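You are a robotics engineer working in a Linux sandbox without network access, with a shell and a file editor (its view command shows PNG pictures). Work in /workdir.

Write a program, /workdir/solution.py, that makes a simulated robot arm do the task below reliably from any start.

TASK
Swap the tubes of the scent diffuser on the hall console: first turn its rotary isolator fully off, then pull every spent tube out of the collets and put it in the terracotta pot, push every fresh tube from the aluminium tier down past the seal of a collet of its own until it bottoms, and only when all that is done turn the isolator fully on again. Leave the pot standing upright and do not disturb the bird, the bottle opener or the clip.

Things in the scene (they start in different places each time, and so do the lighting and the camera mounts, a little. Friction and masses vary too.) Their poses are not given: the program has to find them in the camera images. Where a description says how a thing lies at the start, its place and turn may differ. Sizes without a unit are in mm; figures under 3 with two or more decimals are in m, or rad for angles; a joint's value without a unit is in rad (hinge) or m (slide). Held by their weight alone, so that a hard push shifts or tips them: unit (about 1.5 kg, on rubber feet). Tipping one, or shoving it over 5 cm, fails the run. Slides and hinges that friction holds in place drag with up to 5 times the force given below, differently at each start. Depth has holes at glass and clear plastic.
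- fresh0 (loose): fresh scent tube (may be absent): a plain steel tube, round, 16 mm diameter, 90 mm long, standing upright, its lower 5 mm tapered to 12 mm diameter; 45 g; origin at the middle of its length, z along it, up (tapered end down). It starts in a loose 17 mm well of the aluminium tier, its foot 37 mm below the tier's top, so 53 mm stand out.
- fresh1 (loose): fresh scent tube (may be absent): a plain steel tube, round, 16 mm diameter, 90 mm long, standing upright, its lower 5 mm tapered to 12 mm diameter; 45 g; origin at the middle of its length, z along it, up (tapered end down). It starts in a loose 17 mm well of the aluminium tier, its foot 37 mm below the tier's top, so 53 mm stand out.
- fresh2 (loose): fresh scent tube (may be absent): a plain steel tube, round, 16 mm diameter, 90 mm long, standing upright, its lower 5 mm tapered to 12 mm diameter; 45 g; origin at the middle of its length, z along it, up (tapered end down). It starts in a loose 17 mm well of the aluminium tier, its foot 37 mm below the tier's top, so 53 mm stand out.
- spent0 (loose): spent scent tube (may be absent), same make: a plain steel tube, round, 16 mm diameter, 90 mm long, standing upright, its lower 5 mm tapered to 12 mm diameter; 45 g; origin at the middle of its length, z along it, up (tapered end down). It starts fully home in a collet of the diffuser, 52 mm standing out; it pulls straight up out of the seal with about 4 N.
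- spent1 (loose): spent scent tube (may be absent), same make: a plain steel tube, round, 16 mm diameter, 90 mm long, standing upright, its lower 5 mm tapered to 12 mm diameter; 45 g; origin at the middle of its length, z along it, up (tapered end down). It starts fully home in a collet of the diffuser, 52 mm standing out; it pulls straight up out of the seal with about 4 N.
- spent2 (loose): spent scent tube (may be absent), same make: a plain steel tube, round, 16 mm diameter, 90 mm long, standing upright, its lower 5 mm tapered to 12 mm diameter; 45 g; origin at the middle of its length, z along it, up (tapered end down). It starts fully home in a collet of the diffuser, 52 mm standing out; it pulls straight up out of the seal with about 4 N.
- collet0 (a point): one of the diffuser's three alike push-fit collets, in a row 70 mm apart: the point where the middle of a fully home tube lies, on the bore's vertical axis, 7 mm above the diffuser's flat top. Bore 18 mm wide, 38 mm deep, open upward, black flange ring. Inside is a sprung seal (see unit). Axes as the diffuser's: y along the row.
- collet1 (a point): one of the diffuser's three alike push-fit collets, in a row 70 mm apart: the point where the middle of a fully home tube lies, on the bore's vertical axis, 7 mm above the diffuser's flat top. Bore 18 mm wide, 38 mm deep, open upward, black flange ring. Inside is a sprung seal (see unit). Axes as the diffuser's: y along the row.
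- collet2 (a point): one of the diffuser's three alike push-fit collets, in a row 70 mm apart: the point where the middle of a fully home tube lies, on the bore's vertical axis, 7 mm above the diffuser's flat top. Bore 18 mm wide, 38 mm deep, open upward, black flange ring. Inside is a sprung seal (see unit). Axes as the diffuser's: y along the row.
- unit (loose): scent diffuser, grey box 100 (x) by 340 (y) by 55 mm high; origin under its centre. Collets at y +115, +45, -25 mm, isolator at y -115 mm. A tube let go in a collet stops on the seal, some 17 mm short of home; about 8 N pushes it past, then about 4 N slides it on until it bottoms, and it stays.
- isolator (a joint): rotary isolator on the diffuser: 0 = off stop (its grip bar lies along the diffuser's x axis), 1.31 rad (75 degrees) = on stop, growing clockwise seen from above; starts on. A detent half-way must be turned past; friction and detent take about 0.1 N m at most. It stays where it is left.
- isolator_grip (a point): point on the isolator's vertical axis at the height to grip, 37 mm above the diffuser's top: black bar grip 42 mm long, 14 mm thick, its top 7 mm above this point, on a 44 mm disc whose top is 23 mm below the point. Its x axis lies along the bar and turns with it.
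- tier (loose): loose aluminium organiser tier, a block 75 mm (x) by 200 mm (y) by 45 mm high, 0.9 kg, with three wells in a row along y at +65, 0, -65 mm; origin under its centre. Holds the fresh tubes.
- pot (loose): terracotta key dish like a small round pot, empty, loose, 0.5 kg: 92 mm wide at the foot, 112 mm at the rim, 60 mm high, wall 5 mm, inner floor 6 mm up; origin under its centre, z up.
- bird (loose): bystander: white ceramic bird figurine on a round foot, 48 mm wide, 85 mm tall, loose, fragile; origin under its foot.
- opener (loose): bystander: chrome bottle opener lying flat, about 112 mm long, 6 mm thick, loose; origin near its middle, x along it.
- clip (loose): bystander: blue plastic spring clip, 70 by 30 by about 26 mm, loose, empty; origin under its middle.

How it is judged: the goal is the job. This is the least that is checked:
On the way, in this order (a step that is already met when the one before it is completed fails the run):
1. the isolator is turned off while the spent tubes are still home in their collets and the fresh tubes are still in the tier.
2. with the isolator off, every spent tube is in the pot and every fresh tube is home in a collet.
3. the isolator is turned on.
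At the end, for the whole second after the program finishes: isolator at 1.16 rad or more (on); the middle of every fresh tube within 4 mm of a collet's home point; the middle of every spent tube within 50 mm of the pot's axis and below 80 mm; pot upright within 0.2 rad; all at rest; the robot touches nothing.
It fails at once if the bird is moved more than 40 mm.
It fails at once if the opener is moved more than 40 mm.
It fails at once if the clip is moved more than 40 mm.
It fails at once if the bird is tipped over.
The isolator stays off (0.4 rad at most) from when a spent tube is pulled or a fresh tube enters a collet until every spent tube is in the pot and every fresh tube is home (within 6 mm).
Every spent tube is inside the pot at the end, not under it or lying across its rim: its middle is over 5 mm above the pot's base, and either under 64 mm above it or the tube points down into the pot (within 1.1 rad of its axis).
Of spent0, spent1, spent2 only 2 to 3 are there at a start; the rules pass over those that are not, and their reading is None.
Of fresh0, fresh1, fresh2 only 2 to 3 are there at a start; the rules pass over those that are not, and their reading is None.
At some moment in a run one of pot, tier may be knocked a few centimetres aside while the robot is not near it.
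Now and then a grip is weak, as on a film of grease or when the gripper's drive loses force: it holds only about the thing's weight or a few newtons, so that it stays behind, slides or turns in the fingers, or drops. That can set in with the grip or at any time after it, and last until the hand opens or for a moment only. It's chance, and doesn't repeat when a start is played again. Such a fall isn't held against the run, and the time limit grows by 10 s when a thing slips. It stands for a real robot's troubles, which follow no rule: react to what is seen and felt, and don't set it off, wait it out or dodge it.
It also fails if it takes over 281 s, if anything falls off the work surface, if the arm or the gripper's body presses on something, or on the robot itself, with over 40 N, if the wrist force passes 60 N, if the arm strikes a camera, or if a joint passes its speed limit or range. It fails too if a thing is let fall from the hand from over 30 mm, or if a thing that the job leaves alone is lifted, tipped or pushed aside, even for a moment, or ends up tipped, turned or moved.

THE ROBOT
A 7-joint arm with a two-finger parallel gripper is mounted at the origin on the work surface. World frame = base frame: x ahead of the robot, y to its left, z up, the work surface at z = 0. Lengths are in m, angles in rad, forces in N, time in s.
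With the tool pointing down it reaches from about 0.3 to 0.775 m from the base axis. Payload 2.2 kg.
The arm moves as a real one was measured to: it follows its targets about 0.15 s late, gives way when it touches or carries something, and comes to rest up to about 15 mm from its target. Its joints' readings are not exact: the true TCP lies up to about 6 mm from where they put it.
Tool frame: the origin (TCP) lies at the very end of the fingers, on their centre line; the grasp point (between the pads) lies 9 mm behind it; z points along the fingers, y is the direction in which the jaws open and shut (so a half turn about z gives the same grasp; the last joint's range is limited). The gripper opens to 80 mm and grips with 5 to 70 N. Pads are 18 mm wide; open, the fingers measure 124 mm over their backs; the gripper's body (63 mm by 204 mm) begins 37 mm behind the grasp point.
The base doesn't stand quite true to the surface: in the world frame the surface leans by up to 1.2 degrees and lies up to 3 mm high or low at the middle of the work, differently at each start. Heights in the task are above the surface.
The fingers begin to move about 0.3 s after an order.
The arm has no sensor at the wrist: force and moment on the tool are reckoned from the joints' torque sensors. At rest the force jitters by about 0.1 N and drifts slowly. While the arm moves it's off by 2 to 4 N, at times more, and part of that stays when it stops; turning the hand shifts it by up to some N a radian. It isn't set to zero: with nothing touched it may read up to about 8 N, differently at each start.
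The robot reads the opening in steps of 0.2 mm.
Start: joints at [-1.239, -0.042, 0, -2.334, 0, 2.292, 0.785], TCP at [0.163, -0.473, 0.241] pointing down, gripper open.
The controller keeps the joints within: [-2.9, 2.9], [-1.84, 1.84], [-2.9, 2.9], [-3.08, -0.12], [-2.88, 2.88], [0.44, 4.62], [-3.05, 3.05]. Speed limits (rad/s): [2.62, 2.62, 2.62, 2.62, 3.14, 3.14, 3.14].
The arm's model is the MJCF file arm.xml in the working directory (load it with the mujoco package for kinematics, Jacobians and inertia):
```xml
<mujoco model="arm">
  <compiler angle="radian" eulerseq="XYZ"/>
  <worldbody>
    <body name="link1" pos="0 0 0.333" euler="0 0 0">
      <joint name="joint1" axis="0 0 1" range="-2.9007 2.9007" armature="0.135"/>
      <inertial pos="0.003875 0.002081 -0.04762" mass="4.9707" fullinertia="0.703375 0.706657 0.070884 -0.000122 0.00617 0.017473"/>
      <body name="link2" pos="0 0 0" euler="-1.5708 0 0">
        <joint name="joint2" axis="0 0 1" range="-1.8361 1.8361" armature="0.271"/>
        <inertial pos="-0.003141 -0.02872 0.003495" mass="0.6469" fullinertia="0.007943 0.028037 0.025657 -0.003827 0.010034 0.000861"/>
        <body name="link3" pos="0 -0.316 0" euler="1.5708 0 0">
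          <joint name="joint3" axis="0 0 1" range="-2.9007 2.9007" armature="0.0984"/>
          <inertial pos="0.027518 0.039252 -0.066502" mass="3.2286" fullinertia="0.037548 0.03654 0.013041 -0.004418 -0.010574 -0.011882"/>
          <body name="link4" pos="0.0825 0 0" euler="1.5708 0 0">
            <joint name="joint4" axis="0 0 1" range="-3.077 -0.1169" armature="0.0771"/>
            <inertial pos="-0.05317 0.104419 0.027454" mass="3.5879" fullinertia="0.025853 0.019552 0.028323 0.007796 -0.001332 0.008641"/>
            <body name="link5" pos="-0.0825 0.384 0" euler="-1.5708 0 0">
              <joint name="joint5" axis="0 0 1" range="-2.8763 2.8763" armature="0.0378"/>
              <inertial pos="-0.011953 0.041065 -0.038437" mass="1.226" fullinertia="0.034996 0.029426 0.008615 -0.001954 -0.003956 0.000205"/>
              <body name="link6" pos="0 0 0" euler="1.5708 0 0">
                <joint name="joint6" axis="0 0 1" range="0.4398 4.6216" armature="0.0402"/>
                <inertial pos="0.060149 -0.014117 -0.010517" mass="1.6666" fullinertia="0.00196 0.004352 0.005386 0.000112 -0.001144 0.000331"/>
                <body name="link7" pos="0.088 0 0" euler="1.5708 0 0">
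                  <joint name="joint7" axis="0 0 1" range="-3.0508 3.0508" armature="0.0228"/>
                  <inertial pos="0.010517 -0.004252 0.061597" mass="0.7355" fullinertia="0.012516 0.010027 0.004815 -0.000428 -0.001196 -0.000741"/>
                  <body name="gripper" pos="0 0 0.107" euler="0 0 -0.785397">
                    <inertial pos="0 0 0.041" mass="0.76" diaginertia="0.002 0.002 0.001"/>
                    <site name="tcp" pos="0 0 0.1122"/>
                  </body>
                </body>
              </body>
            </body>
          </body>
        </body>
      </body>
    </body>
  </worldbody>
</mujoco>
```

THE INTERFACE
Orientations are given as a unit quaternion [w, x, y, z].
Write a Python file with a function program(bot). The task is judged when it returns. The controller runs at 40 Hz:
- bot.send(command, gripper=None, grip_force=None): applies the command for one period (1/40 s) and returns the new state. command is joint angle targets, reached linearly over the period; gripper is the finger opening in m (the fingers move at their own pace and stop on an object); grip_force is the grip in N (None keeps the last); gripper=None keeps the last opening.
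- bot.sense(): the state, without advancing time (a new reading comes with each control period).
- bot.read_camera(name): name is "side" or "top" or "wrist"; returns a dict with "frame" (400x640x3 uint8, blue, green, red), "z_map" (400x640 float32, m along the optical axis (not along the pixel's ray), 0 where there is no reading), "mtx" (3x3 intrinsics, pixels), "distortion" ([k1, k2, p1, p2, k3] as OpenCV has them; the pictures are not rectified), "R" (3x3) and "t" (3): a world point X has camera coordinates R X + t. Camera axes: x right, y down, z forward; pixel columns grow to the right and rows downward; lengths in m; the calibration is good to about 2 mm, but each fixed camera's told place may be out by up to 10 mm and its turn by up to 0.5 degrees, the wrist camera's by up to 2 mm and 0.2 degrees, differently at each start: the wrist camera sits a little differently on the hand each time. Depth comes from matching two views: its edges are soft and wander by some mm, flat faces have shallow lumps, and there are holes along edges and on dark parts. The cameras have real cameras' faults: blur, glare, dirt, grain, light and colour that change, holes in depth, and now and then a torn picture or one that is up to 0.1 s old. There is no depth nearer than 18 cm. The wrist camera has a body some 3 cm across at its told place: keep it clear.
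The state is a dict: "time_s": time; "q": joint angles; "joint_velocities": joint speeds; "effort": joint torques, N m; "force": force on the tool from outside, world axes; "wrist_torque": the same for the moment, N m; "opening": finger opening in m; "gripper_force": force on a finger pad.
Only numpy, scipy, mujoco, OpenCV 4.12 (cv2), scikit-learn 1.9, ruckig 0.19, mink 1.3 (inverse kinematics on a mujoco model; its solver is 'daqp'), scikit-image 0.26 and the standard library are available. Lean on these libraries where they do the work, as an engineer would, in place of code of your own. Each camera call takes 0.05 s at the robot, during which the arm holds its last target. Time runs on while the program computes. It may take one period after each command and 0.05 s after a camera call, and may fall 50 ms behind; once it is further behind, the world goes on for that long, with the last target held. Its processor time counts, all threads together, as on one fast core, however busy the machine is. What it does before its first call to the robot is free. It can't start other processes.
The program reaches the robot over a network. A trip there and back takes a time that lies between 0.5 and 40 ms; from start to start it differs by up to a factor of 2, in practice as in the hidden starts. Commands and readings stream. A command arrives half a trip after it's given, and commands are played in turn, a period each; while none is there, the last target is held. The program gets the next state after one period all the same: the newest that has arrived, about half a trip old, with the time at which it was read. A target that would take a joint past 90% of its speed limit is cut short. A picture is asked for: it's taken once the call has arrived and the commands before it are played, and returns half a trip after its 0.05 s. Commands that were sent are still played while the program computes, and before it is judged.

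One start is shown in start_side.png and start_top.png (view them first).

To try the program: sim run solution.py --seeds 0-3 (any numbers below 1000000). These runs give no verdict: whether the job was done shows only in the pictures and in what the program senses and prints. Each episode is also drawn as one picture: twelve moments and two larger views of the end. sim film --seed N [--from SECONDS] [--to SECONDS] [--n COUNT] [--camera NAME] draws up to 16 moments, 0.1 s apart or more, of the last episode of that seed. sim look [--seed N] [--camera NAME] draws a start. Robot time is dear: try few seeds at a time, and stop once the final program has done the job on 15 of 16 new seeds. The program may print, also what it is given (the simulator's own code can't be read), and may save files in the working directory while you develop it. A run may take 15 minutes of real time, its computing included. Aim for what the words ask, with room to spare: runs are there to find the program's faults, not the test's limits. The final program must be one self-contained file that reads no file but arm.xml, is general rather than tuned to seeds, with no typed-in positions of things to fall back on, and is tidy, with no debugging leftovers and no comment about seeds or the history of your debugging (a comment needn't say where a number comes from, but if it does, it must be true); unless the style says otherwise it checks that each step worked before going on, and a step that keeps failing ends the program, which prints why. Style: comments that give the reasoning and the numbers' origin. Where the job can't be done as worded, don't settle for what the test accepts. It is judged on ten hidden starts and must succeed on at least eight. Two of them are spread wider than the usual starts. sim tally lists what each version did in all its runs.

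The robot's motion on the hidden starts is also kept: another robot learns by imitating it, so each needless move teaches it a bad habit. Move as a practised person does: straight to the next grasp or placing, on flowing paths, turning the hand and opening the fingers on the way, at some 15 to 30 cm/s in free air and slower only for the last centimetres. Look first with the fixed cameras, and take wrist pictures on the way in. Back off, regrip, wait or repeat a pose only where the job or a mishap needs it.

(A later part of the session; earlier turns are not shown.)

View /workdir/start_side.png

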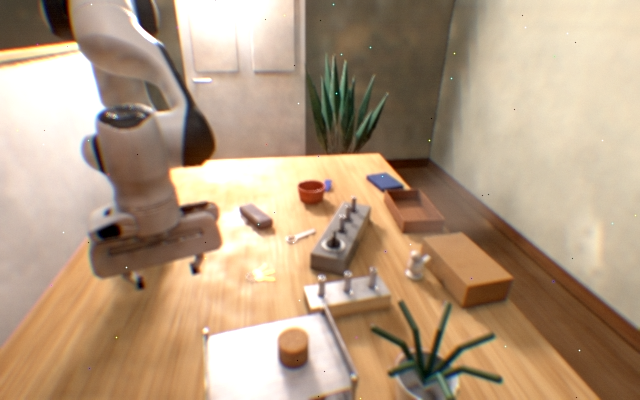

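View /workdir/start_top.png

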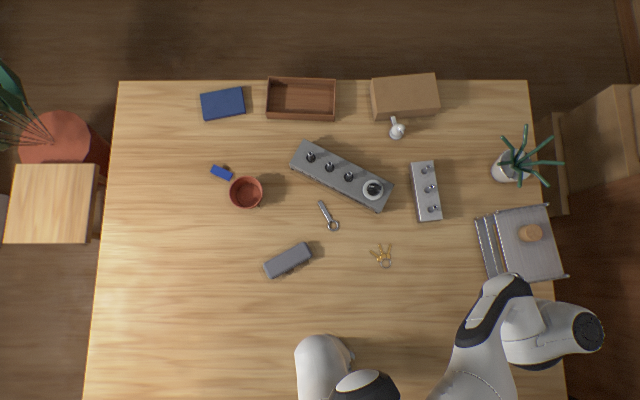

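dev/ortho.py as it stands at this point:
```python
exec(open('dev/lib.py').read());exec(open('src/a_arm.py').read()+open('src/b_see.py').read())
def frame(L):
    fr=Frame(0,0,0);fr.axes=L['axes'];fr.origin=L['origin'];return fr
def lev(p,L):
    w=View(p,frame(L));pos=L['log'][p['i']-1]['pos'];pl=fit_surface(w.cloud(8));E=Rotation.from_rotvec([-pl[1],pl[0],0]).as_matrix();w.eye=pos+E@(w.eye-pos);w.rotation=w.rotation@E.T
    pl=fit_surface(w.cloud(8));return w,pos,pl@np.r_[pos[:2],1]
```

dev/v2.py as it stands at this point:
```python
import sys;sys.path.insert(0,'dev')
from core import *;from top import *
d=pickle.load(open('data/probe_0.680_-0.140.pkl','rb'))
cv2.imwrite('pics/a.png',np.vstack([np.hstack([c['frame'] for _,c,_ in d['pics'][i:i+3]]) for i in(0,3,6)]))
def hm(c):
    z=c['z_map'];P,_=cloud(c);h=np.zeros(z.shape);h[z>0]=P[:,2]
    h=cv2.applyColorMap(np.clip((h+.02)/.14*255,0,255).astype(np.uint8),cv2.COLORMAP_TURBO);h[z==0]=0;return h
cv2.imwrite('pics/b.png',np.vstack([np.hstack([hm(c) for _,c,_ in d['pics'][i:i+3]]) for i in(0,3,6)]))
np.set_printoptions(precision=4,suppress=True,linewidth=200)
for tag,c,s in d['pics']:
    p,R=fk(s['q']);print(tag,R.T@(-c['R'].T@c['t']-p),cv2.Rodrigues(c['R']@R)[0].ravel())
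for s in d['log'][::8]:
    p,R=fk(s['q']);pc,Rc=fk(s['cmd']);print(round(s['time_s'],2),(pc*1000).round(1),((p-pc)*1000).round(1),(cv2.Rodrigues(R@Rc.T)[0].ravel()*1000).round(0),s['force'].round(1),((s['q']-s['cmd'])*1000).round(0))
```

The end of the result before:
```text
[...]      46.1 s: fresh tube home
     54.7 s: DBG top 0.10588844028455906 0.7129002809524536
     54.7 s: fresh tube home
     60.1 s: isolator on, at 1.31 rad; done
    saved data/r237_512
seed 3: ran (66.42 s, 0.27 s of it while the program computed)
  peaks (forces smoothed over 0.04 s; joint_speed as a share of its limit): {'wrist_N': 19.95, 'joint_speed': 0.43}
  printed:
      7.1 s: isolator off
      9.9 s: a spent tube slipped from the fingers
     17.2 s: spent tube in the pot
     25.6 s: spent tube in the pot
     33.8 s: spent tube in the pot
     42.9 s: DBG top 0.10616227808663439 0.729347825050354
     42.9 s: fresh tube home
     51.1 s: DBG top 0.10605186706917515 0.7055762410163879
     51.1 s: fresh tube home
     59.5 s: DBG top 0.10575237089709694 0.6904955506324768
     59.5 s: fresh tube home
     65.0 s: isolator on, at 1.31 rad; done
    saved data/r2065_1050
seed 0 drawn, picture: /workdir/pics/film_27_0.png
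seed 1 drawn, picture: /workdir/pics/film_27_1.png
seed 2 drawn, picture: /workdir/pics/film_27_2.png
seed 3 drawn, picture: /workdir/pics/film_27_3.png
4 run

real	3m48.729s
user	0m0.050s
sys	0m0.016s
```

View /workdir/pics/film_27_1.png

```bash
cd /workdir; cat >> dev/lib.py <<'E'
def plot(d,name,t0=0,t1=1e9):
    L=pickle.load(open(d+'/log.pkl','rb'))['log'];L=[s for s in L if t0<=s['time_s']<=t1];t=np.array([s['time_s'] for s in L]);p=np.array([s['pos'] for s in L])
    rows=[]
    q=np.array([s['joint_velocities'] for s in L])
    import mujoco
    M=mujoco.MjModel.from_xml_path('arm.xml');D=mujoco.MjData(M);v=[]
    for s in L:
        D.qpos[:]=s['q'];mujoco.mj_kinematics(M,D);mujoco.mj_comPos(M,D);J=np.zeros((3,7));mujoco.mj_jacSite(M,D,J,None,0);v.append(J@s['joint_velocities'])
    v=np.array(v)
    for nm,y,lo,hi in(('z,open',np.c_[p[:,2],[s['opening'] for s in L]],0,.25),('speed,vz',np.c_[np.linalg.norm(v,axis=1),v[:,2]],-.2,.4),('lag mm',np.array([s['lag'] for s in L])*1000,-8,8),('force',np.array([s['force']-L[0]['force'] for s in L]),-15,25)):
        im=np.full((230,1900,3),255,np.uint8);X=(t-t[0])/(t[-1]-t[0])*1899
        for k in range(int(t[0]),int(t[-1])+1):
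            x=int((k-t[0])/(t[-1]-t[0])*1899);cv2.line(im,(x,0),(x,229),(225,225,225));cv2.putText(im,str(k),(x,225),0,.35,(0,0,0))
        y0=int(229-(0-lo)/(hi-lo)*229);cv2.line(im,(0,y0),(1899,y0),(150,150,150))
        for c,col in zip(y.T,((0,0,255),(0,150,0),(255,0,0))):cv2.polylines(im,[np.c_[X,229-(c-lo)/(hi-lo)*229].astype(np.int32)],False,col,1,cv2.LINE_AA)
        cv2.putText(im,f'{nm} {lo}..{hi}',(5,15),0,.5,(0,0,0));im[-1]=0;rows.append(im)
    cv2.imwrite(name,np.vstack(rows))
E
python - <<'E'
exec(open('dev/lib.py').read())
plot('data/r2065_1050','pics/a.png',0,26);plot('data/r2065_1050','pics/b.png',42,66)
L,P=load('data/r2065_1050');show(L,8.7,10,3)
E
```

View /workdir/pics/a.png

View /workdir/pics/b.png

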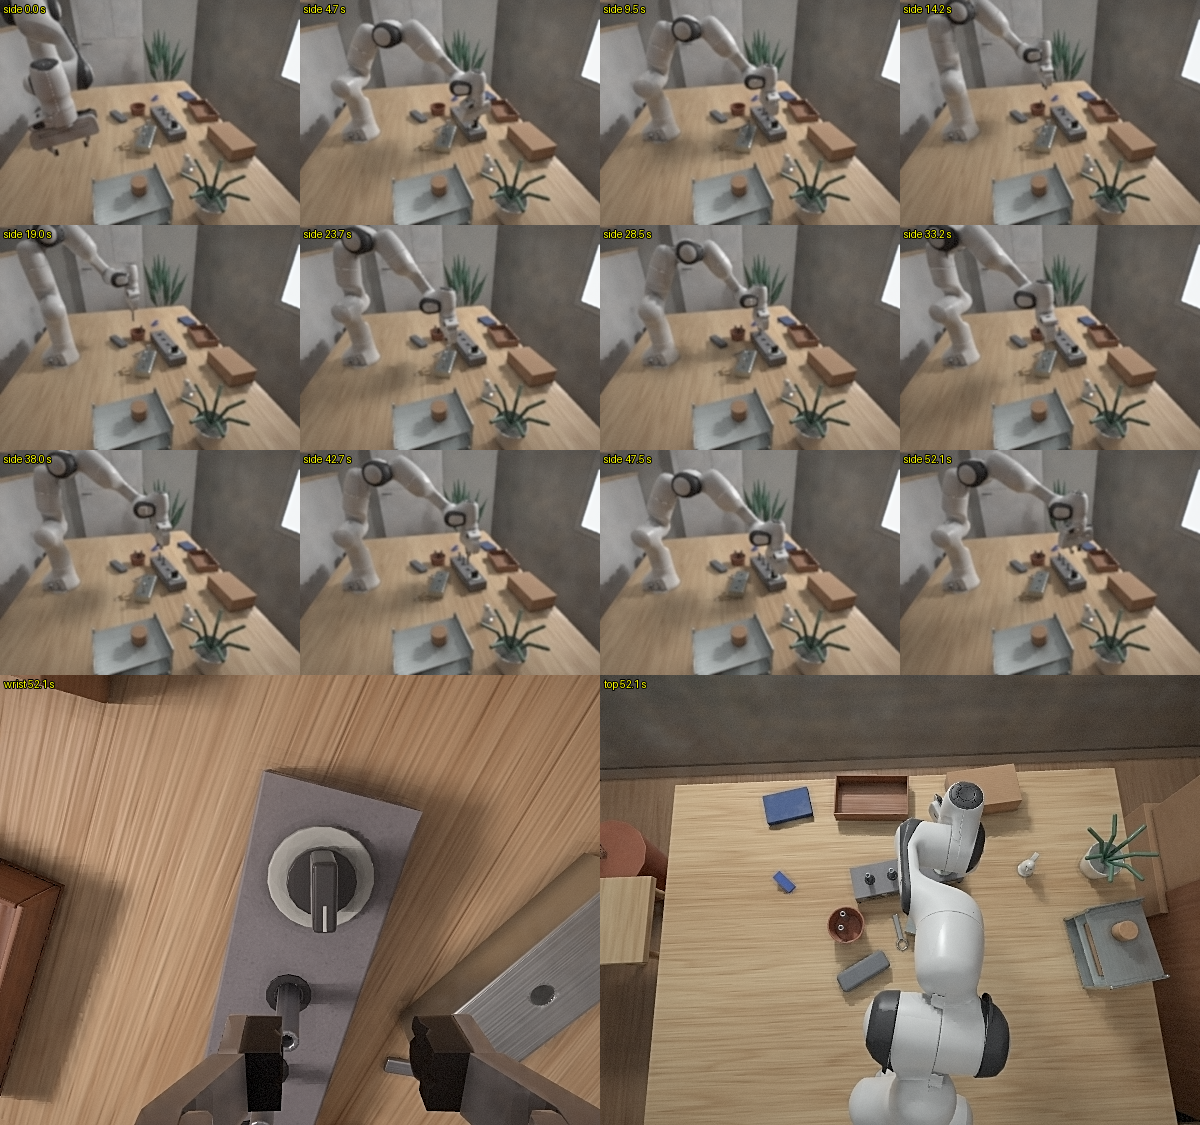

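```text
8.71 take_tube/grasp [689.9   6.1 110.2] [ 2.3 -1.1  3. ] [-0.9  1.5  1.6] Mz 0.06 yaw 0.222 0.221 op 36.1 0
8.78 take_tube/grasp [690.3   6.1 102.1] [ 1.9 -1.1  2.1] [-0.8 -0.4  1.3] Mz -0.02 yaw 0.223 0.221 op 36.1 0
8.86 take_tube/grasp [690.7   5.7  94.4] [ 1.5 -0.7  0.8] [-0.2 -0.2 -0.2] Mz -0.00 yaw 0.222 0.221 op 36.1 0
8.93 take_tube/grasp [691.    5.   87.2] [ 1.2 -0.  -0.2] [1.1 1.  0.2] Mz 0.05 yaw 0.222 0.221 op 36.1 0
9.01 take_tube/grasp [691.5   4.6  82.6] [ 0.8  0.4 -0.7] [ 1.  -0.6  0.3] Mz -0.02 yaw 0.221 0.221 op 36.1 0
9.08 take_tube/grasp [691.7   4.6  81.4] [ 0.5  0.4 -1.1] [-0.6  1.   0.4] Mz 0.04 yaw 0.221 0.221 op 36.1 0
9.16 take_tube/grasp [691.8   4.6  81.5] [ 0.4  0.4 -1.3] [-1.   0.1  0.7] Mz 0.00 yaw 0.221 0.221 op 33.7 0
9.23 take_tube/grasp [691.9   4.6  81.4] [ 0.3  0.4 -1.2] [-1.2  0.2  1.5] Mz 0.00 yaw 0.221 0.221 op 27.5 0
9.31 take_tube/grasp [691.9   4.6  80.9] [ 0.3  0.4 -0.7] [-1.1  1.1  0.9] Mz 0.04 yaw 0.221 0.221 op 20.3 0
9.38 take_tube/grasp [691.7   4.6  80.4] [ 0.5  0.4 -0.2] [-2.   0.7 -0.8] Mz 0.02 yaw 0.221 0.221 op 15.0 50
9.46 stand_in_pot/approach [691.8   4.6  80.5] [ 0.5  0.4 -0.2] [-2.   0.3  0.3] Mz 0.02 yaw 0.221 0.221 op 15.0 50
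9.53 stand_in_pot/approach [691.8   4.6  80.5] [ 0.5  0.4 -0.2] [-1.8  0.4  0.6] Mz 0.01 yaw 0.221 0.221 op 15.0 50
9.61 stand_in_pot/approach [691.8   4.6  80.6] [ 0.2  0.2 -0.1] [-1.   0.1 -1.5] Mz 0.01 yaw 0.221 0.221 op 15.6 9
9.68 stand_in_pot/approach [692.6   4.6  82.7] [-0.9  0.   0.4] [-0.7  0.8 -2.2] Mz 0.02 yaw 0.221 0.221 op 15.8 2
9.76 stand_in_pot/approach [694.7   4.6  89.9] [-3.  -0.  -0.3] [-0.7  0.4 -0.8] Mz 0.00 yaw 0.221 0.221 op 15.8 2
9.83 stand_in_pot/approach [696.2   4.6 102.3] [-4.4  0.  -1.4] [-1.2  1.2 -1.8] Mz 0.05 yaw 0.221 0.221 op 15.6 2
9.91 remove_spent/halt [696.3   4.5 118.4] [-4.6  0.1 -2.7] [-0.3 -0.1 -1.1] Mz -0.00 yaw 0.221 0.221 op 4.1 0
9.98 remove_spent/halt [695.3   4.4 135.6] [-3.5  0.3 -3.5] [1.4 0.1 0.1] Mz 0.02 yaw 0.220 0.221 op 0.8 0
```

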